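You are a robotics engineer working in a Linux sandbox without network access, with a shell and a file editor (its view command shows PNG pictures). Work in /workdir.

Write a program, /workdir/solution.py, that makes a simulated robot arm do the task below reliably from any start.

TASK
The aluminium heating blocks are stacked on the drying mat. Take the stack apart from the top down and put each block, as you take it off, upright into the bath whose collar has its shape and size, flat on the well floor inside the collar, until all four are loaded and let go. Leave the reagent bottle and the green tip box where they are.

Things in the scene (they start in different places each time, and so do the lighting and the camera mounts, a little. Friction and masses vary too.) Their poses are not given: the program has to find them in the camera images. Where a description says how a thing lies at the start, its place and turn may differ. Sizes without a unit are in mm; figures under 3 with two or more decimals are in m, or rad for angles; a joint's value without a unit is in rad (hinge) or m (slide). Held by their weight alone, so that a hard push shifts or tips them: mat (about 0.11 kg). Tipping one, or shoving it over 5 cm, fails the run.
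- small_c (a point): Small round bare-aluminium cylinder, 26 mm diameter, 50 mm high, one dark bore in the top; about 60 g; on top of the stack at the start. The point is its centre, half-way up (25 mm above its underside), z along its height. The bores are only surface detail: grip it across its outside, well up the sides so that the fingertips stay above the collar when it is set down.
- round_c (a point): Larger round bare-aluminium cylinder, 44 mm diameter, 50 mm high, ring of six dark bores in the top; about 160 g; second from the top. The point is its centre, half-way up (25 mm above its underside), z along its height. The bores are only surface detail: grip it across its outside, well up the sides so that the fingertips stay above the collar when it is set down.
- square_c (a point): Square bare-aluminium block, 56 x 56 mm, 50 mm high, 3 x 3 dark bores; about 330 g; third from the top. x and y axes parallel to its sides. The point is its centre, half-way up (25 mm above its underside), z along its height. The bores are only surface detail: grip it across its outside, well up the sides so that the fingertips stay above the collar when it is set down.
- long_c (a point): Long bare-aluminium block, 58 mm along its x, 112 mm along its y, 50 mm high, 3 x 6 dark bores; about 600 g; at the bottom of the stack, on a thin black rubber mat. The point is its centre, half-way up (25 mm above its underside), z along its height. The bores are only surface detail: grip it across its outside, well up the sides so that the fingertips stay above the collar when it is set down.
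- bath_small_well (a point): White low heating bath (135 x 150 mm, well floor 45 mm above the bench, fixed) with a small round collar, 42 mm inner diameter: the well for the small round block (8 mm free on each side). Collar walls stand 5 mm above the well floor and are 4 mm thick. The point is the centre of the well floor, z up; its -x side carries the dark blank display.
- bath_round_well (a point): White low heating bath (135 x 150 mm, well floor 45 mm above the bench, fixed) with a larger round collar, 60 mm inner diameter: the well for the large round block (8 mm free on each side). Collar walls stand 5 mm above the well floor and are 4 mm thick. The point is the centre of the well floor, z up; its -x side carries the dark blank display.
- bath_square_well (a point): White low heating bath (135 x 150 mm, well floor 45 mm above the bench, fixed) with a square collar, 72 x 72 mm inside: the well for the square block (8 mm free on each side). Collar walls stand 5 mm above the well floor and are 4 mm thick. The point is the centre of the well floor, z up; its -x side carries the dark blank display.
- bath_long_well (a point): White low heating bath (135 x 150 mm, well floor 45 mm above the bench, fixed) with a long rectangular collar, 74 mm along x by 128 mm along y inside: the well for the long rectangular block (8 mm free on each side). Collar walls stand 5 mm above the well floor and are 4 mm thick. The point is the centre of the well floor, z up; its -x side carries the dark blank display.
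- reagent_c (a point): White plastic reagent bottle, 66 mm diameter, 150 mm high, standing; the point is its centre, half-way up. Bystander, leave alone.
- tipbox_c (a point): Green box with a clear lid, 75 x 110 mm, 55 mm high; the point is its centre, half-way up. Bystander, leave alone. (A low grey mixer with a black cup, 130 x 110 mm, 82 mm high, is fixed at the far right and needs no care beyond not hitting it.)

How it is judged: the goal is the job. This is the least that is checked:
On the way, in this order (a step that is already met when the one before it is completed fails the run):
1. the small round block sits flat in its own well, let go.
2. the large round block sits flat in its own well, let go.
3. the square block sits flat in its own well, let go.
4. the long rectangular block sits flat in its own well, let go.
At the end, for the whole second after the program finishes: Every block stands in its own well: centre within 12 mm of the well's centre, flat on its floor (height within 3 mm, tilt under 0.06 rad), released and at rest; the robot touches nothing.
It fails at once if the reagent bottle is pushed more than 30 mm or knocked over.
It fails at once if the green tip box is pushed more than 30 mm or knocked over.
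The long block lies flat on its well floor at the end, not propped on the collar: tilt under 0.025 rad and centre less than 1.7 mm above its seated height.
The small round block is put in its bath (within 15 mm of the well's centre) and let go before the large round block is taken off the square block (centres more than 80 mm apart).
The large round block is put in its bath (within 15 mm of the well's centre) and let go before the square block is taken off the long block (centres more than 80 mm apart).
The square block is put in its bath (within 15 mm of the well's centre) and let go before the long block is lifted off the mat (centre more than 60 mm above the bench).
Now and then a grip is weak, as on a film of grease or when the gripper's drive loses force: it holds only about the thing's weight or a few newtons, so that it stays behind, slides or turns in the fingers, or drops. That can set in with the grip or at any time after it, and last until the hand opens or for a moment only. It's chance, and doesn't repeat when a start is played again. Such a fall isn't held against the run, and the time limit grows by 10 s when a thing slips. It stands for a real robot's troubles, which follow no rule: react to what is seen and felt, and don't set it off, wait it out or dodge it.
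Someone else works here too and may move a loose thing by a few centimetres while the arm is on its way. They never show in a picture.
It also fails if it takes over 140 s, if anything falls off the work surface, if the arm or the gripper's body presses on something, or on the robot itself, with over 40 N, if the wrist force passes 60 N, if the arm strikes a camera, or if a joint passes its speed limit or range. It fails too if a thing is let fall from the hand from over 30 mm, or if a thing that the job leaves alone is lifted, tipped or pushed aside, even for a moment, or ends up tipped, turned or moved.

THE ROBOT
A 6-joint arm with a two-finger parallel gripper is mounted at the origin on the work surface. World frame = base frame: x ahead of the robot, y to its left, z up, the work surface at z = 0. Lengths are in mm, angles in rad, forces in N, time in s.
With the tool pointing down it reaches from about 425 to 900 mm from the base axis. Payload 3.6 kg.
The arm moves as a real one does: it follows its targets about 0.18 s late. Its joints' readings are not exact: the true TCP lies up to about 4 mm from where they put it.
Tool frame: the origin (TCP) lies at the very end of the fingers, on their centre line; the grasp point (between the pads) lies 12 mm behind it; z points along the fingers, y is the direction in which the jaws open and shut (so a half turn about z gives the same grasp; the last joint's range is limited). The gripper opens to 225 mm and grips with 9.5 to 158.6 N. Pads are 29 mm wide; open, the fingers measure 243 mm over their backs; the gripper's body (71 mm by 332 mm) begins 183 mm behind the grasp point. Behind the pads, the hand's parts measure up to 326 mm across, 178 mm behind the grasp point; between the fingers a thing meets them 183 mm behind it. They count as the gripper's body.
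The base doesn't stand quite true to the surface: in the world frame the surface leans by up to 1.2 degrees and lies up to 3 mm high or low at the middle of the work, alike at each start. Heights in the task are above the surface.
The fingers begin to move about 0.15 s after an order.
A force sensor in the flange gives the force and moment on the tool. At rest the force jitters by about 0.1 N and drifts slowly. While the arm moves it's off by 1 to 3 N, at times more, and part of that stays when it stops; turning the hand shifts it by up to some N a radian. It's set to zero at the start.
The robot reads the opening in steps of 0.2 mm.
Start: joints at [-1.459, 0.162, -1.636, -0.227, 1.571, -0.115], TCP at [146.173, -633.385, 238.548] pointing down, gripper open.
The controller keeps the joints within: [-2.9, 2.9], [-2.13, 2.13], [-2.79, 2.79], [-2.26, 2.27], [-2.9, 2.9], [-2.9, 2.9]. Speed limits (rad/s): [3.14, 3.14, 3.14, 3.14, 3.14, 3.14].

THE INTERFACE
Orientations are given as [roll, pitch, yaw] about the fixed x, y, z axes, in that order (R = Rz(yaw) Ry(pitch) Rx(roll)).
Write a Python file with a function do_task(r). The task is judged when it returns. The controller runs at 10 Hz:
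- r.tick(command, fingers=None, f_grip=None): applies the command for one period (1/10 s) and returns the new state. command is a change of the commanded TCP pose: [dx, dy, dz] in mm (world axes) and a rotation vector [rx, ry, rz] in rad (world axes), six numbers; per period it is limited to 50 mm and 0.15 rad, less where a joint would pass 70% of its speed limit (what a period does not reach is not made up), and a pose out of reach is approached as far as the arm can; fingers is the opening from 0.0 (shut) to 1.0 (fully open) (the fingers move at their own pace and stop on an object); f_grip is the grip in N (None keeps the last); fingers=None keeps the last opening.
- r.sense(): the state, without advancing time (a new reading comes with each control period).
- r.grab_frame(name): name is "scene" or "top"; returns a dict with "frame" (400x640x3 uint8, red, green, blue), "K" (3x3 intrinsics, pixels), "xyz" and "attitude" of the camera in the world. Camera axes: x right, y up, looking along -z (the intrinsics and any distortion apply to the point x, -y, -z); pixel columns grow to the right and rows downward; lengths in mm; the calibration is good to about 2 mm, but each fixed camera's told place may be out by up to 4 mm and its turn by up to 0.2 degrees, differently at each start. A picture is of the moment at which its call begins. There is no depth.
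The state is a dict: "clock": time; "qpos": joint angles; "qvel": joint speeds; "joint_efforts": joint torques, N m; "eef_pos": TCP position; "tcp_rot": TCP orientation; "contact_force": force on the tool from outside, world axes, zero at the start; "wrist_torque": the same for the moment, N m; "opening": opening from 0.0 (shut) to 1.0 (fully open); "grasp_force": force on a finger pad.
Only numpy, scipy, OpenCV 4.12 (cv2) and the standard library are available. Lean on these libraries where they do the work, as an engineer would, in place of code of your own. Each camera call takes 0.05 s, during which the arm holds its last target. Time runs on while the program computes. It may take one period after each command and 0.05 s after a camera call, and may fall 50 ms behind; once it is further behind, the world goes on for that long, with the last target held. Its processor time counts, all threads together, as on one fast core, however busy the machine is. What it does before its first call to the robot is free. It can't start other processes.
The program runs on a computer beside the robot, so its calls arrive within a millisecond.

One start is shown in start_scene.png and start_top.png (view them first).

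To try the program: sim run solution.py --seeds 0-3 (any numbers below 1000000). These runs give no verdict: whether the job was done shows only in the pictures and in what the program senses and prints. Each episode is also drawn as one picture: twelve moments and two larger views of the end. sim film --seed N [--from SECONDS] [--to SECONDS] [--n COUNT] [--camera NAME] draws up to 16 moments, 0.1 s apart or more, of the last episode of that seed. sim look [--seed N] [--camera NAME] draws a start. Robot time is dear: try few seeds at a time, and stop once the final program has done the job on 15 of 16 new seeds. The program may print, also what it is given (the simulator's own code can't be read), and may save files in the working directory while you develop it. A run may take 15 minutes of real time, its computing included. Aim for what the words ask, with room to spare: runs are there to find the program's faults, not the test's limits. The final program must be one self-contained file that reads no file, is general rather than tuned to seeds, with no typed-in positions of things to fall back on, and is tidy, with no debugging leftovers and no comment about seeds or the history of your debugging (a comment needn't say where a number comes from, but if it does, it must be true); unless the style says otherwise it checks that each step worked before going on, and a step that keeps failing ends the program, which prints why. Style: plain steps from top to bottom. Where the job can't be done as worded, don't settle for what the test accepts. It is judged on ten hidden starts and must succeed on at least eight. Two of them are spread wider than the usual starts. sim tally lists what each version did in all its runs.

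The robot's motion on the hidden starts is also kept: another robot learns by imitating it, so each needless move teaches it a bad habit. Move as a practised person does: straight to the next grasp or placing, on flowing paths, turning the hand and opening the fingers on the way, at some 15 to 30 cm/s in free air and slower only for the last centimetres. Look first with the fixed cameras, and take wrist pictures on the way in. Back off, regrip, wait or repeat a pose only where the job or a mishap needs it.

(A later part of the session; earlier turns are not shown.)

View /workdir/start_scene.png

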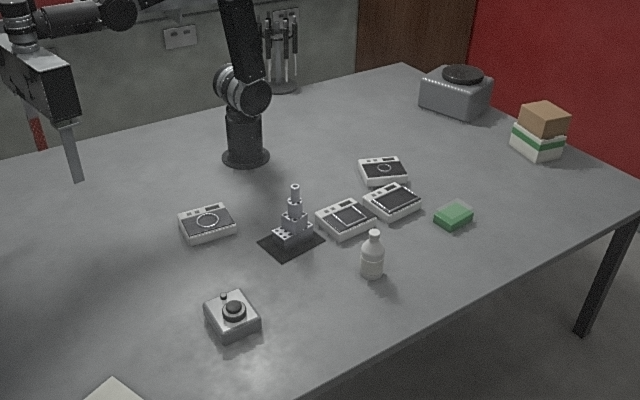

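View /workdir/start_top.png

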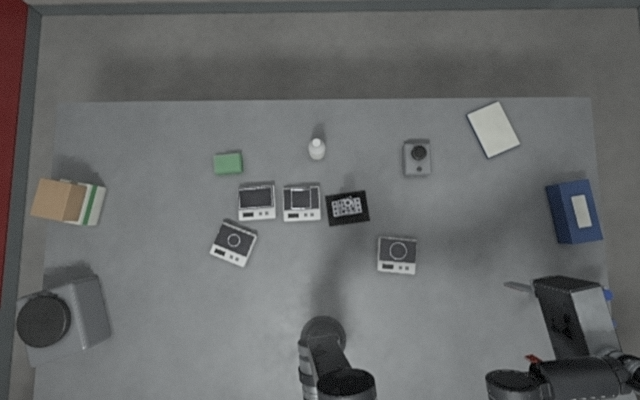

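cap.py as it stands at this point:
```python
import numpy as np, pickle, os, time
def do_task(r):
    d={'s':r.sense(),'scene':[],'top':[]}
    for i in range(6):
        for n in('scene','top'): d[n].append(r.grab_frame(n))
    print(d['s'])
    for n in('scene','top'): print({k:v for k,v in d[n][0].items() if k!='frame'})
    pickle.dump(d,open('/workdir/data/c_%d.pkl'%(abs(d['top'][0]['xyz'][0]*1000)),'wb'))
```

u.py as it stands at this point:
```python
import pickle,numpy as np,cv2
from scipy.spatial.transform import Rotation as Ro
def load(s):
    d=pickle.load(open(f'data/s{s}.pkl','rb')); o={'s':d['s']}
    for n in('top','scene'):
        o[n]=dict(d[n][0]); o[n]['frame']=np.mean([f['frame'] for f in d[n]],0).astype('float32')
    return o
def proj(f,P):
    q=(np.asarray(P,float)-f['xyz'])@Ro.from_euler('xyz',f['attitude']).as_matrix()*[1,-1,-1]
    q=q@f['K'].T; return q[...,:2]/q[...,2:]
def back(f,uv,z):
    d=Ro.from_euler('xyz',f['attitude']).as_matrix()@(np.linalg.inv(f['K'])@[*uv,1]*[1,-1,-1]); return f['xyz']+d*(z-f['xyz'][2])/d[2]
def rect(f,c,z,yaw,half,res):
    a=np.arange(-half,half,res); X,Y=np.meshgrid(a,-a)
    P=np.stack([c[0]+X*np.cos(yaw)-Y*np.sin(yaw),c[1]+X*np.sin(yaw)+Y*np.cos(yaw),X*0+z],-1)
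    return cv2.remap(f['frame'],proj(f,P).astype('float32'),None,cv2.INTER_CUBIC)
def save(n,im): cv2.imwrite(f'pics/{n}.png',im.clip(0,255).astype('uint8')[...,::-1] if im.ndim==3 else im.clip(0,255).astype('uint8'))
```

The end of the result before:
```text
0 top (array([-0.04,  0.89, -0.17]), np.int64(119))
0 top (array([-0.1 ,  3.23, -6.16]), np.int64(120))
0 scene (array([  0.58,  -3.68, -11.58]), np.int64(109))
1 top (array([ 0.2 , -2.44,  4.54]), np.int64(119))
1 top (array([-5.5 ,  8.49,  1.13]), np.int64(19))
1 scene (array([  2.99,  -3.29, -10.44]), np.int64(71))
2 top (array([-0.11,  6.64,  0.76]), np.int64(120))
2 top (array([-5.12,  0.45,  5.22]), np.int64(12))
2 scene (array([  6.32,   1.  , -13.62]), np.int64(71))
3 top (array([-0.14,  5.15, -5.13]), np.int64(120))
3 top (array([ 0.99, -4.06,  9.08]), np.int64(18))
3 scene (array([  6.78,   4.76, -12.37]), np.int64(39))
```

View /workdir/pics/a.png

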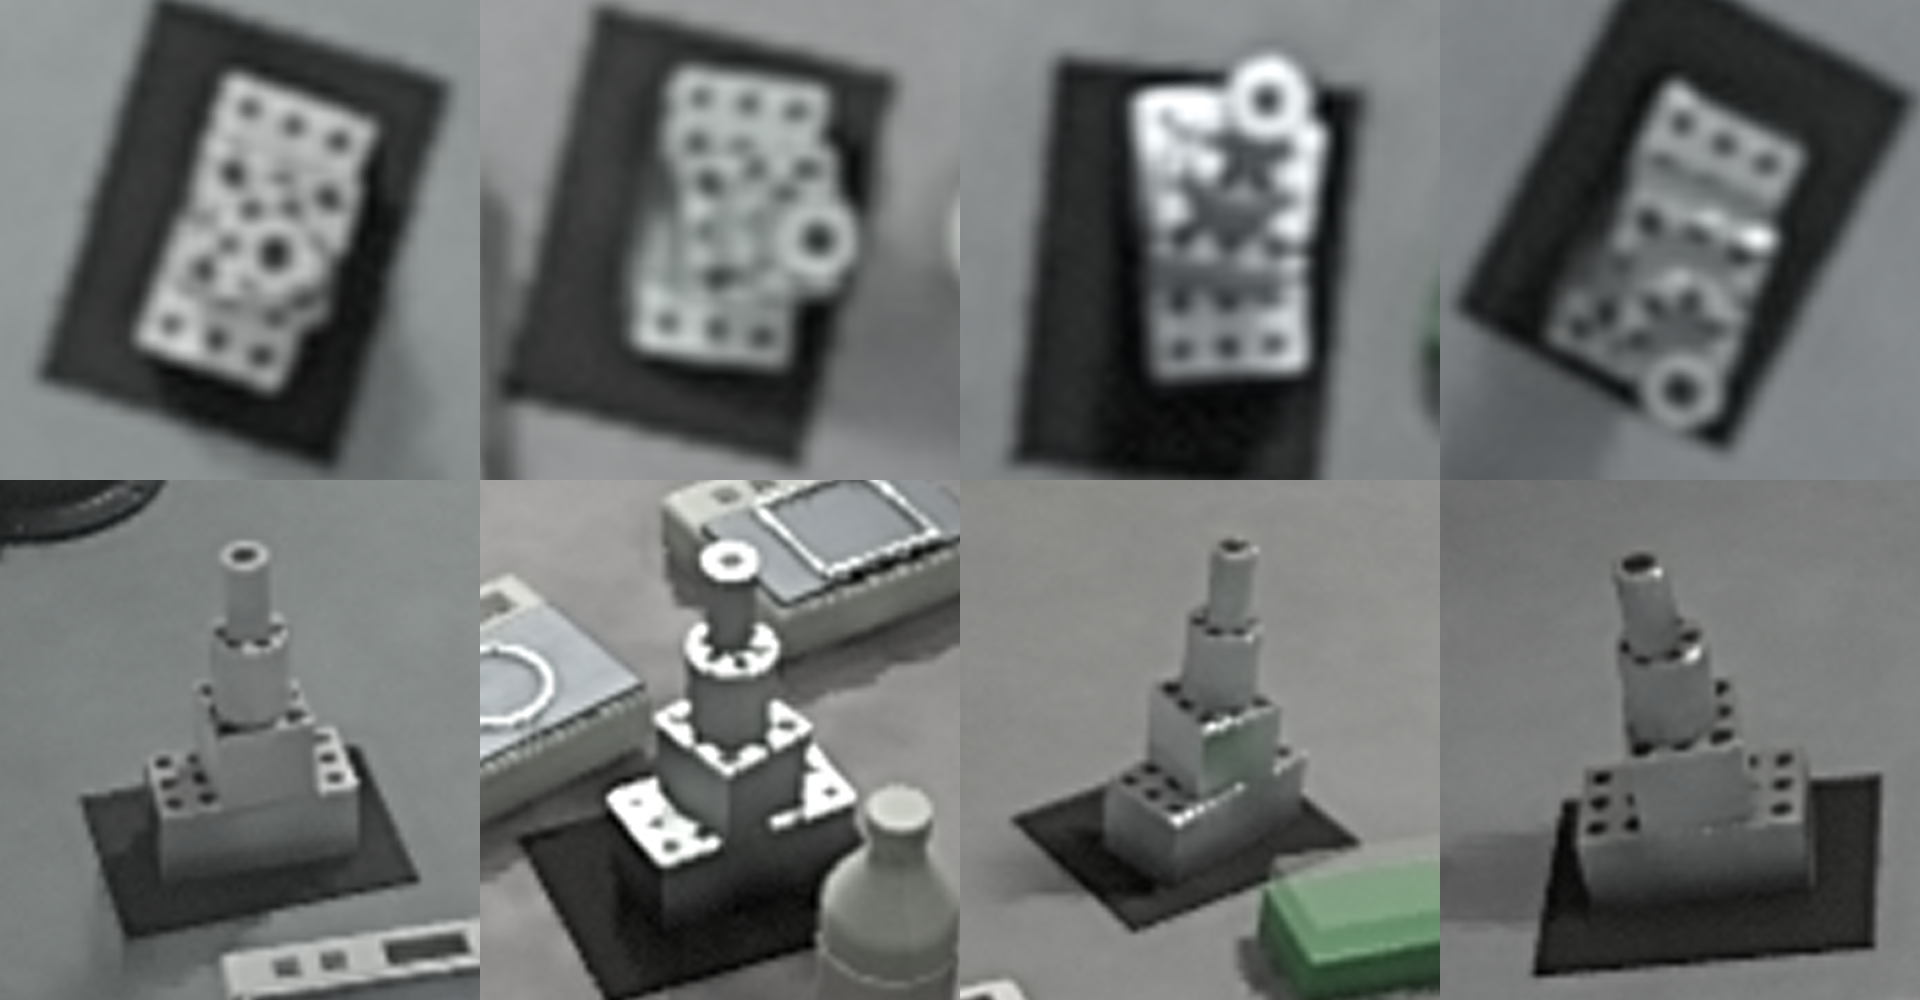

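```bash
cd /workdir; cat > cap.py <<'E'
import numpy as np, pickle
def do_task(r):
    d={'s':r.sense(),'scene':[r.grab_frame('scene')],'top':[r.grab_frame('top')]}
    n='c_%d.pkl'%(abs(d['top'][0]['xyz'][0]*1000));print(n)
    pickle.dump(d,open('/workdir/data/'+n,'wb'))
E
sim run cap.py --seeds 4-23 | awk '/^seed .*ran/{s=$2;sub(":","",s)} /c_.*pkl/{print "mv data/"$NF" data/s"s".pkl"}' | sh; ls data
cat > p1.py <<'E'
"""Unstack four heating blocks and set each one into the bath whose collar fits it.

All poses are in the bench frame (z = 0 on the bench), in mm and rad. Things are found by
matching the edges of their known shapes against the pictures of the two fixed cameras.
"""
from collections import namedtuple

import cv2
import numpy as np
from scipy.ndimage import gaussian_filter1d
from scipy.optimize import least_squares
from scipy.spatial.transform import Rotation

cv2.setNumThreads(1)

# The bench's lean and height in the robot's base frame, measured by touching it.
BENCH_ROT = Rotation.from_rotvec([0.0186, 0.0028, 0.0]).as_matrix()
BENCH_POS = np.array([0.0, 0.0, 0.1])

Pose = namedtuple("Pose", "p R")
Box = namedtuple("Box", "p R half")
Block = namedtuple("Block", "name round half bores bore_radius grip")


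def grid(xs, ys, zs=(0.0,)):
    return np.stack(np.meshgrid(xs, ys, zs, indexing="ij"), -1).reshape(-1, 3).astype(float)


def spread(reach, step):
    count = int(round(reach / step))
    return step * np.arange(-count, count + 1)


SIXTHS = np.arange(6) * np.pi / 3
SMALL = Block("small round block", True, (13, 13, 25), grid([0], [0]), 6.0, 25.0)
ROUND = Block("large round block", True, (22, 22, 25),
              14 * np.c_[np.cos(SIXTHS), np.sin(SIXTHS), 0 * SIXTHS], 4.0, 30.0)
SQUARE = Block("square block", False, (28, 28, 25), grid(spread(17, 17), spread(17, 17)), 4.5, 40.0)
LONG = Block("long block", False, (29, 56, 25), grid(spread(18, 18), np.arange(-45, 46, 18)), 4.5, 55.0)
BLOCKS = (SMALL, ROUND, SQUARE, LONG)

UP = np.array([0.0, 0.0, 1.0])
MAT_HALF = (63, 82, 1.5)
WELL_FLOOR = 45.0
COLLAR_HEIGHT = 5.0
COLLAR_PLAY = 8.0
FULL_OPENING = 225.0


# ---------------------------------------------------------------- geometry

def turn(vector):
    return cv2.Rodrigues(np.asarray(vector, float))[0]


def yawed(angle):
    return turn(angle * UP)


def yaw_of(R):
    return np.arctan2(R[1, 0], R[0, 0])


def hidden(points, eye, boxes):
    """Which of the points have one of the boxes between them and the eye."""
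    if not boxes:
        return np.zeros(len(points), bool)
    p, R, half = (np.array(field, float) for field in zip(*boxes))
    start = (points - p[:, None]) @ R
    ray = (eye - points) @ R + 1e-9
    a, b = (-half[:, None] - start) / ray, (half[:, None] - start) / ray
    enter, leave = np.minimum(a, b).max(-1), np.maximum(a, b).min(-1)
    return (leave > np.maximum(enter, 0.002)).any(0)


def hand_pose(state):
    R = Rotation.from_euler("xyz", state["tcp_rot"]).as_matrix()
    return Pose(BENCH_ROT.T @ (state["eef_pos"] - BENCH_POS), BENCH_ROT.T @ R)


def robot_boxes(state):
    """Boxes round the fingers, the gripper's body and the arm."""
    p, R = hand_pose(state)
    jaw = state["opening"] * FULL_OPENING / 2 + 4.5
    boxes = [Box(p + R @ [0, side * jaw, -95], R, (17.5, 7, 98)) for side in (-1, 1)]
    boxes.append(Box(p + R @ [0, 0, -260], R, (42, 172, 74)))
    plane, reach = yawed(state["qpos"][0]), np.hypot(*p[:2])
    boxes.append(Box(plane @ [reach / 2, 30, p[2] / 2 + 520], plane, (reach / 2 + 70, 115, 190)))
    return boxes


# ---------------------------------------------------------------- edge models
# An edge sample is a row: point (3), tangent (3), polarity, weight. Outlines run anticlockwise
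# seen from above; polarity is +1 if brighter inside, -1 if darker inside, 0 if it may be either.

def samples(points, tangents, polarity, weight):
    rows = np.empty((len(points), 8))
    rows[:, :3], rows[:, 3:6], rows[:, 6], rows[:, 7] = points, tangents, polarity, weight
    return rows


def line(a, b, polarity=0, weight=1.0):
    a, b = np.asarray(a, float), np.asarray(b, float)
    length = np.linalg.norm(b - a)
    count = max(int(length / 4), 2)
    return samples(a + np.outer((np.arange(count) + 0.5) / count, b - a), (b - a) / length, polarity, weight)


def circle(centre, radius, polarity=0, weight=1.0):
    angle = np.linspace(0, 2 * np.pi, max(int(1.6 * radius), 8), endpoint=False)
    c, s = np.cos(angle), np.sin(angle)
    return samples(centre + radius * np.c_[c, s, 0 * c], np.c_[-s, c, 0 * c], polarity, weight)


def rectangle(centre, hx, hy, polarity=0, weight=1.0):
    corners = centre + np.array([[hx, hy, 0], [-hx, hy, 0], [-hx, -hy, 0], [hx, -hy, 0]])
    return np.vstack([line(corners[i - 1], corners[i], polarity, weight) for i in range(4)])


def outline(block, z, grow=0.0, polarity=0, weight=1.0):
    if block.round:
        return circle(z * UP, block.half[0] + grow, polarity, weight)
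    return rectangle(z * UP, block.half[0] + grow, block.half[1] + grow, polarity, weight)


def collar_edges(block):
    return np.vstack([outline(block, COLLAR_HEIGHT, COLLAR_PLAY - 1, -1),
                      outline(block, COLLAR_HEIGHT, COLLAR_PLAY + 5, +1)])


# Flat parts of a bath's top about the well's centre: centre, half sizes, brightness.
BATH_BODY = ((-18.5, 0, -3), 67.5, 75, 1.0)
BATH_PLATE = ((0, 0, 0), 42, 70, 0.25)
BATH_PANEL = (((-64, 35, -2), 8, 21, 0.1), ((-64, -14, -2), 5, 6, 0.5), ((-64, -38, -2), 5, 6, 0.5))
PANEL_EDGES = np.vstack([rectangle(np.array(c), hx, hy, -1) for c, hx, hy, _ in BATH_PANEL])

TOP_EDGES = {b.name: np.vstack([outline(b, 25)] + [circle(c + 25 * UP, b.bore_radius, -1, 2 if b is SMALL else 1)
                                                   for c in b.bores]) for b in BLOCKS}
RIM_EDGES = {b.name: np.vstack([outline(b, 25), outline(b, -25)]) for b in BLOCKS}
BORE_EDGES = {b.name: np.vstack([circle(c + 25 * UP, b.bore_radius, -1, 2 if b is SMALL else 1)
                                 for c in b.bores]) for b in BLOCKS}


def block_edges(block, eye):
    """The edges of a block that face an eye given in the block's frame."""
    half, rims = np.array(block.half, float), RIM_EDGES[block.name]
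    if block.round:
        side_seen = rims[:, :2] @ eye[:2] > half[0] ** 2
        rims = rims[side_seen | (rims[:, 2] * eye[2] > half[2] ** 2)]
        across = np.array([-eye[1], eye[0], 0]) * half[0] / np.hypot(*eye[:2])
        edges = np.vstack([rims] + [line(c - 25 * UP, c + 25 * UP) for c in (across, -across)])
    else:
        corners = grid([-half[0], half[0]], [-half[1], half[1]])
        edges = np.vstack([rims] + [line(c - 25 * UP, c + 25 * UP) for c in corners])
        on_face = np.abs(edges[:, :3]) > half - 1e-6
        edges = edges[(on_face & (edges[:, :3] * eye > half ** 2)).any(1)]
    return np.vstack([edges, BORE_EDGES[block.name]]) if eye[2] > 0.25 * np.linalg.norm(eye) else edges


# ---------------------------------------------------------------- pictures

class Camera:
    """A camera in the bench frame; `fix` is a correction (shift, turn) of its told pose."""

    def __init__(self, shot, fix):
        R = turn(fix[3:]) @ BENCH_ROT.T @ Rotation.from_euler("xyz", shot["attitude"]).as_matrix()
        self.eye = BENCH_ROT.T @ (shot["xyz"] - BENCH_POS) + fix[:3]
        self.M = shot["K"] @ np.diag([1.0, -1.0, -1.0]) @ R.T

    def project(self, points):
        h = (points - self.eye) @ self.M.T
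        return h[..., :2] / h[..., 2:]


class View(Camera):
    """A picture, with its brightness gradient scaled by the local contrast."""

    def __init__(self, shot, fix, state):
        super().__init__(shot, fix)
        self.shot, self.robot = shot, robot_boxes(state)
        self.colour = shot["frame"].astype(np.float32)
        self.grey = cv2.cvtColor(self.colour, cv2.COLOR_RGB2GRAY)
        smooth = cv2.GaussianBlur(self.grey, (3, 3), 0.5)
        gx, gy = (cv2.Scharr(smooth, -1, dx, 1 - dx, scale=1 / 32) for dx in (1, 0))
        power = gx * gx + gy * gy
        contrast = np.sqrt(0.4 * power + 0.6 * cv2.GaussianBlur(power, (9, 9), 2) + 12)
        self.gradient = cv2.merge([gx / contrast, gy / contrast])

    def from_above(self, picture, corner, size, step):
        """The picture laid out on the level plane through `corner`: columns along x, rows along y."""
        H = self.M @ np.c_[[step, 0, 0], [0, step, 0], corner - self.eye]
        return cv2.warpPerspective(picture, H, size, flags=cv2.INTER_LINEAR | cv2.WARP_INVERSE_MAP,
                                   borderMode=cv2.BORDER_REPLICATE)


class Matcher:
    """Scores poses near `pose` by how well a model's visible edges lie on edges in the views."""

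    def __init__(self, edges_facing, pose, views, blockers=()):
        self.parts, self.weight = [], 0.0
        for view in views:
            edges = edges_facing((view.eye - pose.p) @ pose.R)
            points = edges[:, :3] @ pose.R.T + pose.p
            edges = edges[~hidden(points, view.eye, view.robot + list(blockers))]
            sight = (view.eye - pose.p) @ pose.R / np.linalg.norm(view.eye - pose.p)
            weight = edges[:, 7] * np.sqrt(1.001 - (edges[:, 3:6] @ sight) ** 2)
            if len(edges):
                self.parts.append((view, edges, weight.astype(np.float32)))
                self.weight += weight.sum()

    def score(self, R, places):
        total = np.zeros(len(places))
        for view, edges, weight in self.parts:
            body = (edges[:, :3] @ (view.M @ R).T).astype(np.float32)
            origin = ((places - view.eye) @ view.M.T).astype(np.float32)
            u, v, w = (origin[:, None, i] + body[:, i] for i in range(3))
            seen = cv2.remap(view.gradient, u / w, v / w, cv2.INTER_LINEAR)
            h, dh = body + origin.mean(0), edges[:, 3:6] @ (view.M @ R).T
            tangent = dh[:, :2] - h[:, :2] * dh[:, 2:] / h[:, 2:]
            tu, tv = (tangent.T / np.hypot(*tangent.T)).astype(np.float32)
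            across = seen[..., 0] * tv - seen[..., 1] * tu
            along = seen[..., 0] * tu + seen[..., 1] * tv
            total += across @ (weight * edges[:, 6].astype(np.float32))
            total += (np.abs(across) - np.abs(along)) @ (weight * (edges[:, 6] == 0))
        return total / (self.weight + 10)

    def best(self, pose, shifts, angles, axis=UP):
        """The best (score, pose) over all the shifts and the turns about an axis."""
        turns = [turn(angle * axis) @ pose.R for angle in angles]
        scores = np.array([self.score(R, pose.p + shifts) for R in turns])
        i, j = np.unravel_index(scores.argmax(), scores.shape)
        return scores[i, j], Pose(pose.p + shifts[j], turns[i])

    def refine(self, pose):
        for step in (1.2, 0.5, 0.2):
            shifts = grid(spread(2 * step, step), spread(2 * step, step))
            score, pose = self.best(pose, shifts, spread(2, 1) * step * 0.025)
        return score, pose


def by_score(found):
    return found[0]


def block_matcher(block, pose, views, blockers):
    return Matcher(lambda eye: block_edges(block, eye), pose, views, blockers)


def find_block(block, guess, views, blockers, reach, any_turn=False):
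    """(score, pose) of a block within `reach` of a guess, at the guess's height."""
    period = {1: 0.01, 6: np.pi / 3, 9: np.pi / 2, 18: np.pi}[len(block.bores)]
    shifts = grid(spread(reach, 2.5), spread(reach, 2.5))
    found = []
    for angle in np.arange(0, period, 0.36) if any_turn else [0.0]:
        pose = Pose(guess.p, yawed(angle) @ guess.R)
        found.append(block_matcher(block, pose, views, blockers).best(pose, shifts, spread(0.12, 0.12)))
    pose = max(found, key=by_score)[1]
    return block_matcher(block, pose, views, blockers).refine(pose)


def block_box(block, pose):
    shrink = 0.9 if block.round else 1.0
    return Box(pose.p, pose.R, np.multiply(block.half, (shrink, shrink, 1)))


# ---------------------------------------------------------------- first look at the bench

AREA_CORNER, AREA_SIZE, AREA_STEP = np.array([60.0, -840.0, 0.0]), (240, 420), 4.0


class Failure(Exception):
    """A step that cannot be completed."""


def area_point(column, row, z):
    return AREA_CORNER + [AREA_STEP * column, AREA_STEP * row, z]


def find_flat(view, z, parts, count):
    """Poses of the `count` best matches to a level pattern of rectangles at height z."""
    picture = view.from_above(np.log(view.grey + 20), AREA_CORNER + z * UP, AREA_SIZE, AREA_STEP)
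    pattern = np.full((201, 201), 0.55, np.float32)
    for (x, y, _), hx, hy, brightness in parts:
        cv2.rectangle(pattern, (round(100 + x - hx), round(100 + y - hy)),
                      (round(100 + x + hx), round(100 + y + hy)), brightness, -1)
    pattern = cv2.GaussianBlur(pattern, (0, 0), 3)
    angles, maps = np.arange(0, 360, 10), []
    for angle in angles:
        A = cv2.getRotationMatrix2D((100, 100), -float(angle), 1) / AREA_STEP
        template = cv2.warpAffine(pattern, A, (51, 51), borderValue=0.55)
        maps.append(cv2.matchTemplate(picture, template, cv2.TM_CCOEFF_NORMED))
    maps = np.array(maps)
    peak, poses = maps.max(0), []
    while len(poses) < count:
        _, score, _, (column, row) = cv2.minMaxLoc(peak)
        if score < 0.3:
            break
        cv2.circle(peak, (column, row), int(100 / AREA_STEP), 0, -1)
        place = area_point(column + 25, row + 25, z)
        if 350 < np.hypot(*place[:2]) < 950:
            poses.append(Pose(place, yawed(np.radians(angles[maps[:, row, column].argmax()]))))
    return poses


def fit_well(block, guess, views, blockers=()):
    edges = np.vstack([collar_edges(block), PANEL_EDGES])
    matcher = Matcher(lambda eye: edges, guess, views, blockers)
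    return matcher.refine(matcher.best(guess, grid(spread(12, 2), spread(12, 2)), spread(0.12, 0.06))[1])


def find_wells(top):
    """The pose of each block's well, from the top camera."""
    baths = find_flat(top, WELL_FLOOR, (BATH_BODY, BATH_PLATE) + BATH_PANEL, 5)
    wells = {}
    for block in BLOCKS:
        score, pose = max((fit_well(block, bath, [top]) for bath in baths), key=by_score, default=(0, None))
        DBG('well', block.name, score, sorted(round(fit_well(block, bath, [top])[0],2) for bath in baths) if OFFLINE else 0)
        if score < 0.4 or any(np.linalg.norm(pose.p - other.p) < 100 for other in wells.values()):
            raise Failure(f"the bath for the {block.name} is not to be seen")
        wells[block.name] = pose
    return wells


def reconcile_cameras(top, scene, wells):
    """The least corrections to the two told camera poses that make them agree on the wells."""
    places = np.array([wells[b.name].p for b in BLOCKS])
    pixels = [top.project(places),
              scene.project(np.array([fit_well(b, wells[b.name], [scene])[1].p for b in BLOCKS]))]
    usual_error = np.array([2.0, 2.0, 2.0, 0.0017, 0.0017, 0.0017])

    def misfit(x):
        points = places + np.c_[x[12:].reshape(4, 2), np.zeros(4)]
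        errors = [Camera(view.shot, fix * usual_error).project(points) - seen
                  for view, fix, seen in zip((top, scene), x[:12].reshape(2, 6), pixels)]
        return np.r_[np.ravel(errors) / 0.2, x[:12]]

    x = least_squares(misfit, np.zeros(20), loss="soft_l1", f_scale=2, max_nfev=8).x
    DBG('recon', x[:12], np.abs(misfit(x)[:16]).max() * .2)
    return {"top": x[:6] * usual_error, "scene": x[6:12] * usual_error}


def find_mat(views):
    edges = rectangle(np.zeros(3), MAT_HALF[0], MAT_HALF[1], -1)
    pattern = (((0, 0, 0), MAT_HALF[0], MAT_HALF[1], 0.0), ((0, 0, 0), 32, 58, 0.5))
    found = []
    for guess in find_flat(views[0], 2 * MAT_HALF[2], pattern, 3):
        matcher = Matcher(lambda eye: edges, guess, views)
        found.append(matcher.refine(matcher.best(guess, grid(spread(21, 3), spread(21, 3)), spread(0.2, 0.05))[1]))
    score, pose = max(found, key=by_score, default=(0, None))
    DBG('mat', [round(f[0], 2) for f in found])
    if score < 0.4:
        raise Failure("the mat is not to be seen")
    return pose


def find_stack(views, mat):
    """The blocks' poses: each is sought on the one below it, then again with all the others known."""
    poses = {b.name: Pose(mat.p + (175 - 50 * i) * UP, mat.R) for i, b in enumerate(BLOCKS)}
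    for first in (True, False):
        for level, block in reversed(list(enumerate(BLOCKS))):
            above = [block_box(b, poses[b.name]) for b in BLOCKS[:level]]
            reach = 25 if first and block is LONG else 12
            score, pose = find_block(block, poses[block.name], views, above, reach, first or block is not LONG)
            if first:
                for b in BLOCKS[:level]:
                    poses[b.name] = Pose(np.r_[pose.p[:2], poses[b.name].p[2]], pose.R)
            elif score < 0.2:
                raise Failure(f"the {block.name} is not to be seen in the stack")
            if not first: DBG('stack', block.name, score, pose.p - mat.p, yaw_of(mat.R.T @ pose.R))
            poses[block.name] = pose
    return poses

E
cat > dbg.py <<'E'

OFFLINE = False
np.set_printoptions(precision=2, suppress=True, linewidth=200)
def DBG(*a):
    print(*[round(float(x), 3) if isinstance(x, (float, np.floating)) else x for x in a])
E
cat > t1.py <<'E'
import sys,time,pickle
exec(open('p1.py').read());exec(open('dbg.py').read());OFFLINE=True
from u import save
def overlay(v,items,c,k=5,w=320,h=440):
    u=v.project(c).round()
    im=cv2.warpAffine(v.colour,np.array([[k,0,w/2-k*u[0]],[0,k,h/2-k*u[1]]]),(w,h),flags=2)
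    for b,p in items:
        for _,e,_ in block_matcher(b,p,[v],[block_box(*i) for i in items if i[0] is not b]).parts:
            for q in (v.project(e[:,:3]@p.R.T+p.p)-u)*k+[w/2,h/2]: cv2.circle(im,(round(q[0]),round(q[1])),1,(0,255,0),-1)
    return im
def start(s):
    d=pickle.load(open(f'data/s{s}.pkl','rb'))
    V=[View(d[n][0],np.zeros(6),d['s']) for n in('top','scene')]
    w=find_wells(V[0]);fx=reconcile_cameras(*V,w)
    V=[View(d[n][0],fx[n],d['s']) for n in('top','scene')]
    w={b.name:fit_well(b,w[b.name],V)[1] for b in BLOCKS}
    m=find_mat(V);st=find_stack(V,m)
    return V,w,m,st,fx
if __name__=='__main__':
  T=[];F=[]
  for s in range(24):
    print('---',s);t=time.process_time()
    try: V,w,m,st,fx=start(s)
    except Failure as e: print('FAIL',e);continue
    print('t',time.process_time()-t,m.p,yaw_of(m.R),[round(yaw_of(x.R),2) for x in w.values()]);F.append(np.r_[fx['top'],fx['scene']])
    it=[(b,st[b.name]) for b in BLOCKS]
    T.append(np.vstack([overlay(V[0],it,m.p+100*UP,4,240,200),overlay(V[1],it,m.p+100*UP,4,240,340)]))
  print(np.mean(F,0)/np.tile([2,2,2,.0017,.0017,.0017],2))
  T+=[T[0]*0]*(24-len(T));save('a',np.vstack([np.hstack(T[i:i+8]) for i in(0,8,16)]))
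E
python3 t1.py | sed 's/np.float64//g'
```

View /workdir/pics/a.png

```text
cal.pkl
s0.pkl
s1.pkl
s10.pkl
s11.pkl
s12.pkl
s13.pkl
s14.pkl
s15.pkl
s16.pkl
s17.pkl
s18.pkl
s19.pkl
s2.pkl
s20.pkl
s21.pkl
s22.pkl
s23.pkl
s3.pkl
s4.pkl
s5.pkl
s6.pkl
s7.pkl
s8.pkl
s9.pkl
--- 0
well small round block 0.916 [(0.07), (0.36), (0.39), (0.42), (0.92)]
well large round block 0.939 [(0.04), (0.23), (0.27), (0.36), (0.94)]
well square block 0.708 [(0.04), (0.17), (0.28), (0.43), (0.71)]
well long block 0.574 [(0.06), (0.27), (0.28), (0.34), (0.57)]
recon [-0.8   0.14 -0.01  0.03  0.95  0.2   0.8  -0.14 -1.02 -1.19 -1.48 -0.52] 0.157
mat [(0.9), (0.32), (0.63)]
stack long block 0.673 [ 2.7  3.2 25. ] -0.047
stack square block 0.342 [ 7.1  6.5 75. ] -0.017
stack large round block 0.296 [  9.4   4.4 125. ] 0.31
stack small round block 0.513 [ 10.6   3.3 175. ] 0.125
t 0.470568181 [426.3 -81.2   3. ] -0.29906585039886574 [(-0.25), (-0.38), (0.19), (-0.39)]
--- 1
well small round block 0.923 [(0.1), (0.34), (0.39), (0.45), (0.92)]
well large round block 0.898 [(0.08), (0.2), (0.25), (0.33), (0.9)]
well square block 0.748 [(0.06), (0.12), (0.29), (0.47), (0.75)]
well long block 0.602 [(0.09), (0.28), (0.31), (0.38), (0.6)]
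recon [ 0.25 -0.48  0.19 -0.6  -0.26  0.53 -0.25  0.48  0.4   0.05  0.78 -0.89] 0.105
mat [(0.66), (0.59), (0.56)]
stack long block 0.585 [ 0.5 11.3 25. ] 0.09
stack square block 0.337 [ 0.   9.9 75. ] 1.88
stack large round block 0.351 [  0.3   7.1 125. ] 0.917
stack small round block 0.588 [ -3.4   7.2 175. ] 0.945
t 0.4435661209999999 [696.3 -44.9   3. ] 2.8995597283903605 [(-0.02), (0.06), (-0.07), (0.37)]
--- 2
well small round block 0.895 [(0.1), (0.34), (0.39), (0.42), (0.9)]
well large round block 0.874 [(0.04), (0.23), (0.26), (0.32), (0.87)]
well square block 0.599 [(0.06), (0.1), (0.24), (0.28), (0.6)]
well long block 0.449 [(0.06), (0.21), (0.23), (0.26), (0.45)]
recon [-0.53  0.29 -0.45  0.43  0.58 -0.22  0.54 -0.29 -0.26 -0.09 -0.73  0.18] 0.163
mat [(0.84), (0.53), (0.3)]
stack long block 0.529 [ 7.9  5.2 25. ] 0.168
stack square block 0.401 [ 7.3  4.8 75. ] 3.11
stack large round block 0.303 [  6.4   8.5 125. ] 2.08
stack small round block 0.552 [  6.6  10.8 175. ] 1.865
t 0.43814932799999995 [567.8 346.1   3. ] -0.10703292519943297 [(0.12), (-0.26), (-0.34), (-0.32)]
--- 3
well small round block 0.898 [(0.05), (0.35), (0.39), (0.43), (0.9)]
well large round block 0.89 [(0.08), (0.21), (0.3), (0.31), (0.89)]
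well square block 0.65 [(0.04), (0.1), (0.24), (0.26), (0.65)]
well long block 0.464 [(0.11), (0.21), (0.25), (0.27), (0.46)]
recon [-0.28  0.29 -0.88  0.21  0.43  0.35  0.28 -0.29  0.49  0.18  0.59 -0.23] 0.272
mat [(0.85), (0.41), (0.62)]
stack long block 0.563 [-5.8 -0.1 25. ] 0.035
stack square block 0.453 [-4.5  2.7 75. ] 0.157
stack large round block 0.426 [ -7.   0. 125.] 0.615
stack small round block 0.546 [ -6.  -2. 175.] 0.527
t 0.4287306839999996 [ 471.3 -408.     3. ] -0.48609877559829945 [(0.38), (0.03), (-0.26), (0.08)]
--- 4
well small round block 0.916 [(0.06), (0.34), (0.38), (0.42), (0.92)]
well large round block 0.905 [(0.04), (0.23), (0.26), (0.31), (0.91)]
well square block 0.805 [(0.08), (0.15), (0.27), (0.46), (0.81)]
well long block 0.581 [(0.05), (0.23), (0.26), (0.35), (0.58)]
recon [-0.03  0.05  0.47  0.    0.01  0.47  0.03 -0.05 -0.67 -0.81 -0.65 -0.43] 0.096
mat [(0.9), (0.4), (0.57)]
stack long block 0.603 [-9.2 -2.  25. ] -0.0
stack square block 0.356 [-5.9 -2.4 75. ] -3.101
stack large round block 0.295 [ -5.1   1.5 125. ] 1.785
stack small round block 0.554 [ -3.5  -1.5 175. ] 1.53
t 0.4155120280000002 [438.3 -20.2   3. ] -2.7600268031909274 [(-0.1), (-0.01), (-0.26), (-0.34)]
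--- 5
well small round block 0.898 [(0.01), (0.03), (0.35), (0.38), (0.9)]
well large round block 0.292 [(0.01), (0.07), (0.23), (0.27), (0.29)]
FAIL the bath for the large round block is not to be seen
--- 6
well small round block 0.916 [(0.03), (0.39), (0.41), (0.42), (0.92)]
well large round block 0.907 [(0.0), (0.22), (0.25), (0.32), (0.91)]
well square block 0.727 [(0.13), (0.19), (0.24), (0.45), (0.73)]
well long block 0.585 [(0.13), (0.21), (0.25), (0.3), (0.58)]
recon [ 0.11  0.14 -0.08  0.17 -0.13 -0.2  -0.11 -0.14  0.12  0.15  0.    0.41] 0.051
mat [(0.94), (0.5), (0.61)]
stack long block 0.557 [-8.6 -0.3 25. ] 0.017
stack square block 0.432 [-9.2 -0.9 75. ] 3.107
stack large round block 0.334 [ -9.7   0.9 125. ] 2.362
stack small round block 0.526 [-12.2   0.7 175. ] 2.442
t 0.43738545500000026 [378.3 261.7   3. ] -2.92455972839036 [(0.24), (0.3), (-0.14), (-0.1)]
--- 7
well small round block 0.915 [(0.05), (0.37), (0.37), (0.42), (0.91)]
well large round block 0.903 [(0.08), (0.22), (0.31), (0.32), (0.9)]
well square block 0.746 [(0.04), (0.14), (0.26), (0.38), (0.75)]
well long block 0.517 [(0.08), (0.19), (0.29), (0.36), (0.52)]
recon [-0.03  0.31 -0.    0.38  0.1  -0.2   0.03 -0.31 -0.26 -0.58 -0.28  0.5 ] 0.1
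mat [(0.76), (0.46), (0.45)]
stack long block 0.589 [ 4.3 -5.9 25. ] 0.008
stack square block 0.41 [ 2.9 -0.8 75. ] 1.575
stack large round block 0.36 [  3.8  -3.7 125. ] 0.28
stack small round block 0.456 [  1.8  -6.7 175. ] 0.468
t 0.4569606099999999 [ 409.6 -400.3    3. ] 0.46859877559829877 [(0.05), (-0.16), (0.26), (-0.21)]
--- 8
well small round block 0.911 [(0.07), (0.37), (0.39), (0.42), (0.91)]
well large round block 0.909 [(0.04), (0.19), (0.22), (0.34), (0.91)]
well square block 0.666 [(0.07), (0.13), (0.27), (0.42), (0.67)]
well long block 0.595 [(0.05), (0.21), (0.23), (0.25), (0.59)]
recon [ 0.15  0.1  -0.2  -0.07 -0.19  0.5  -0.71 -0.22  0.89  0.64  1.26  0.1 ] 0.118
mat [(0.79), (0.45), (0.6)]
stack long block 0.513 [-6.6 -9.6 25. ] -0.048
stack square block 0.408 [-6.  -7.1 75. ] 1.627
stack large round block 0.336 [-10.3  -9.6 125. ] 0.755
stack small round block 0.505 [-10.8 -10.4 175. ] 0.895
t 0.45557081499999974 [ 379.3 -308.3    3. ] 0.007499999999999999 [(-0.05), (-0.19), (-0.1), (0.23)]
--- 9
well small round block 0.891 [(0.06), (0.08), (0.37), (0.44), (0.89)]
well large round block 0.908 [(0.02), (0.07), (0.25), (0.32), (0.91)]
well square block 0.596 [(0.05), (0.08), (0.17), (0.26), (0.6)]
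well long block 0.306 [(0.04), (0.07), (0.17), (0.24), (0.31)]
FAIL the bath for the long block is not to be seen
--- 10
well small round block 0.909 [(0.05), (0.38), (0.41), (0.41), (0.91)]
well large round block 0.905 [(0.0), (0.21), (0.24), (0.34), (0.9)]
well square block 0.649 [(0.09), (0.16), (0.27), (0.48), (0.65)]
well long block 0.578 [(0.08), (0.23), (0.29), (0.3), (0.58)]
recon [-0.07  0.57 -0.45  0.5   0.1  -0.05  0.07 -0.57  0.08 -0.04  0.53  0.55] 0.145
mat [(0.8), (0.45), (0.63)]
stack long block 0.577 [-9.1  7.8 25. ] -0.073
stack square block 0.467 [-12.4  10.   75. ] -0.01
stack large round block 0.374 [-12.9   5.9 125. ] 0.645
stack small round block 0.552 [-12.2   3.2 175. ] 0.732
t 0.44373075199999956 [ 520.9 -324.6    3. ] 0.3665658503988659 [(0.38), (-0.11), (0.28), (-0.28)]
--- 11
well small round block 0.91 [(0.02), (0.37), (0.37), (0.42), (0.91)]
well large round block 0.901 [(0.02), (0.23), (0.24), (0.32), (0.9)]
well square block 0.667 [(0.02), (0.16), (0.28), (0.4), (0.67)]
well long block 0.464 [(0.03), (0.18), (0.26), (0.28), (0.46)]
recon [-0.18 -0.12 -0.33 -0.16  0.22 -0.04  0.18  0.12  0.29  0.33 -0.02 -0.18] 0.148
mat [(0.98), (0.52), (0.34)]
stack long block 0.64 [-2.8 -1.3 25. ] -0.092
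stack square block 0.5 [ 2.7  1.5 75. ] 3.01
stack large round block 0.398 [ -1.8  -0.3 125. ] 1.567
stack small round block 0.455 [ -1.6   0.4 175. ] 1.42
t 0.4501112799999998 [407.2 330.2   3. ] 2.875026803190927 [(0.24), (0.02), (-0.29), (-0.39)]
--- 12
well small round block 0.901 [(0.13), (0.36), (0.38), (0.43), (0.9)]
well large round block 0.896 [(0.14), (0.22), (0.25), (0.33), (0.9)]
well square block 0.643 [(0.11), (0.12), (0.26), (0.28), (0.64)]
well long block 0.499 [(0.07), (0.23), (0.24), (0.26), (0.5)]
recon [ 0.3  -0.24 -0.31 -0.22 -0.26  0.26 -0.3   0.24  0.96  0.49  1.26 -0.32] 0.176
mat [(0.87), (0.31), (0.62)]
stack long block 0.645 [-6.5 11.6 25. ] 0.132
stack square block 0.361 [-6.9  7.4 75. ] 0.23
FAIL the large round block is not to be seen in the stack
--- 13
well small round block 0.882 [(0.1), (0.38), (0.39), (0.42), (0.88)]
well large round block 0.897 [(0.1), (0.23), (0.27), (0.36), (0.9)]
well square block 0.632 [(0.08), (0.1), (0.24), (0.25), (0.63)]
well long block 0.428 [(0.08), (0.18), (0.22), (0.25), (0.43)]
recon [-0.31 -0.04 -0.53  0.05  0.33  0.01  0.31  0.04  0.32  0.33 -0.15 -0.24] 0.177
mat [(0.82), (0.38), (0.49)]
stack long block 0.518 [ 6.7  1.6 25. ] 0.21
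stack square block 0.427 [ 5.6  0.7 75. ] 3.11
stack large round block 0.336 [  2.5   3.2 125. ] 2.38
stack small round block 0.503 [  3.3   0.7 175. ] 2.228
t 0.41721216100000014 [484.3 379.9   3. ] -0.229532925199433 [(-0.06), (0.26), (-0.39), (-0.18)]
--- 14
well small round block 0.882 [(0.12), (0.38), (0.38), (0.43), (0.88)]
well large round block 0.9 [(0.09), (0.22), (0.26), (0.33), (0.9)]
well square block 0.569 [(0.09), (0.15), (0.22), (0.26), (0.57)]
well long block 0.34 [(0.11), (0.21), (0.26), (0.32), (0.34)]
FAIL the bath for the long block is not to be seen
--- 15
well small round block 0.893 [(0.15), (0.39), (0.42), (0.42), (0.89)]
well large round block 0.905 [(0.11), (0.22), (0.24), (0.32), (0.91)]
well square block 0.583 [(0.09), (0.15), (0.22), (0.26), (0.58)]
well long block 0.33 [(0.17), (0.23), (0.24), (0.26), (0.33)]
FAIL the bath for the long block is not to be seen
--- 16
well small round block 0.919 [(0.08), (0.37), (0.4), (0.4), (0.92)]
well large round block 0.921 [(0.09), (0.23), (0.24), (0.32), (0.92)]
well square block 0.606 [(0.11), (0.11), (0.24), (0.26), (0.61)]
well long block 0.354 [(0.11), (0.17), (0.23), (0.27), (0.35)]
FAIL the bath for the long block is not to be seen
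--- 17
well small round block 0.925 [(0.06), (0.37), (0.41), (0.45), (0.93)]
well large round block 0.905 [(0.03), (0.21), (0.24), (0.34), (0.91)]
well square block 0.62 [(0.08), (0.13), (0.25), (0.42), (0.62)]
well long block 0.649 [(0.06), (0.23), (0.24), (0.24), (0.65)]
recon [ 0.51 -0.47  0.61 -0.57 -0.54  0.6  -0.67  0.62  0.44  0.07  1.15 -0.81] 0.134
mat [(0.87), (0.53), (0.31)]
stack long block 0.715 [-1.8 -0.5 25. ] 0.115
stack square block 0.353 [-2.  -2.2 75. ] 1.872
stack large round block 0.327 [ -3.6   0.9 125. ] 0.752
stack small round block 0.556 [ -3.   -0.9 175. ] 0.702
t 0.44511779300000054 [ 603.7 -196.5    3. ] 2.5804938779914943 [(-0.36), (0.1), (0.1), (-0.1)]
--- 18
well small round block 0.9 [(0.05), (0.36), (0.37), (0.42), (0.9)]
well large round block 0.908 [(0.07), (0.2), (0.25), (0.33), (0.91)]
well square block 0.74 [(0.05), (0.13), (0.29), (0.48), (0.74)]
well long block 0.589 [(0.08), (0.23), (0.31), (0.32), (0.59)]
recon [ 0.39  0.1   0.2   0.17 -0.38 -0.33 -0.39 -0.1   0.12  0.2   0.71  0.68] 0.132
mat [(0.72), (0.6), (0.41)]
stack long block 0.57 [ 9.  -4.1 25. ] 0.017
stack square block 0.367 [ 8.1 -4.3 75. ] 0.227
stack large round block 0.367 [  8.3  -1.8 125. ] 0.96
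stack small round block 0.511 [ 13.   -0.6 175. ] 1.097
t 0.4518775900000005 [630.9 172.9   3. ] 0.219532925199433 [(-0.37), (0.2), (0.06), (-0.34)]
--- 19
well small round block 0.921 [(0.06), (0.39), (0.4), (0.43), (0.92)]
well large round block 0.907 [(0.08), (0.21), (0.24), (0.3), (0.91)]
well square block 0.594 [(0.1), (0.13), (0.24), (0.26), (0.59)]
well long block 0.428 [(0.09), (0.21), (0.25), (0.26), (0.43)]
recon [-0.26 -0.53  0.44 -0.55  0.25 -0.31  0.26  0.53 -0.48 -0.33 -1.23 -0.35] 0.178
mat [(0.84), (0.43), (0.49)]
stack long block 0.568 [-4.4  4.9 25. ] -0.018
stack square block 0.527 [ 0.3  6.8 75. ] 1.583
stack large round block 0.362 [ -1.5   2.9 125. ] 2.197
stack small round block 0.68 [  0.5   2.5 175. ] 2.117
t 0.4263110809999997 [ 376. -424.    3.] 0.20203292519943294 [(0.11), (-0.04), (0.04), (-0.35)]
--- 20
well small round block 0.896 [(0.13), (0.35), (0.38), (0.42), (0.9)]
well large round block 0.908 [(0.06), (0.26), (0.27), (0.34), (0.91)]
well square block 0.779 [(0.07), (0.15), (0.27), (0.28), (0.78)]
well long block 0.46 [(0.08), (0.2), (0.28), (0.35), (0.46)]
recon [ 0.09  0.23 -0.6   0.45 -0.13  0.3  -0.09 -0.23  0.66  0.25  0.43 -0.02] 0.173
mat [(0.92), (0.36), (0.6)]
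stack long block 0.707 [-1.8 -5.8 25. ] 0.048
stack square block 0.376 [ -3.7 -10.9  75. ] 3.09
stack large round block 0.267 [ -5.9  -7.6 125. ] 1.552
stack small round block 0.439 [ -3.3  -6.1 175. ] 1.545
t 0.4483597330000002 [ 482.2 -126.     3. ] 2.9495597283903603 [(0.26), (-0.17), (0.4), (0.02)]
--- 21
well small round block 0.899 [(0.03), (0.4), (0.41), (0.41), (0.9)]
well large round block 0.897 [(0.01), (0.25), (0.27), (0.32), (0.9)]
well square block 0.556 [(0.12), (0.13), (0.24), (0.41), (0.56)]
well long block 0.556 [(0.1), (0.22), (0.23), (0.31), (0.56)]
recon [-0.64 -0.22 -0.1  -0.21  0.72  0.    0.64  0.22 -0.4  -0.34 -0.31 -0.63] 0.202
mat [(0.91), (0.42), (0.4)]
stack long block 0.636 [-2.8 -9.5 25. ] 0.002
stack square block 0.343 [-0.1 -9.8 75. ] -0.18
stack large round block 0.337 [  0.2 -10.7 125. ] -0.195
stack small round block 0.57 [  2.1 -12.7 175. ] -0.013
t 0.445308451999999 [533.2   6.5   3. ] 0.027499999999999997 [(0.17), (0.15), (-0.3), (-0.33)]
--- 22
well small round block 0.907 [(0.08), (0.39), (0.4), (0.42), (0.91)]
well large round block 0.916 [(0.12), (0.23), (0.27), (0.34), (0.92)]
well square block 0.62 [(0.05), (0.19), (0.27), (0.42), (0.62)]
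well long block 0.586 [(0.09), (0.29), (0.3), (0.31), (0.59)]
recon [-0.18  0.47 -0.18  0.53  0.17  0.27  0.18 -0.47 -0.29 -0.46 -0.4   0.09] 0.111
mat [(0.86), (0.42), (0.53)]
stack long block 0.628 [-10.7  -0.4  25. ] -0.03
stack square block 0.434 [-6.4  2.3 75. ] 1.595
stack large round block 0.329 [ -6.9   0.1 125. ] 2.237
stack small round block 0.529 [ -7.8   2.8 175. ] 2.087
t 0.4358912729999993 [ 351.8 -242.     3. ] 0.105 [(0.26), (-0.35), (0.28), (0.13)]
--- 23
well small round block 0.894 [(0.08), (0.37), (0.41), (0.41), (0.89)]
well large round block 0.908 [(0.14), (0.23), (0.25), (0.3), (0.91)]
well square block 0.647 [(0.18), (0.21), (0.27), (0.42), (0.65)]
well long block 0.644 [(0.13), (0.25), (0.26), (0.29), (0.64)]
recon [-0.1   0.63 -0.26  0.65  0.16  0.39  0.1  -0.63 -0.22 -0.7   0.14  0.14] 0.278
mat [(0.79), (0.33), (0.27)]
stack long block 0.674 [-1.8  7.2 25. ] 2.952
stack square block 0.429 [ 0.6  3.5 75. ] -1.621
stack large round block 0.306 [  2.5   9.7 125. ] -3.058
stack small round block 0.458 [  5.5   9.2 175. ] -3.091
t 0.4440101529999989 [537.  255.8   3. ] 0.0875 [(-0.08), (-0.11), (-0.22), (-0.31)]
[-0.11  0.08 -0.12  0.08  0.13  0.13  0.07 -0.08  0.01 -0.13  0.02 -0.09]
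```

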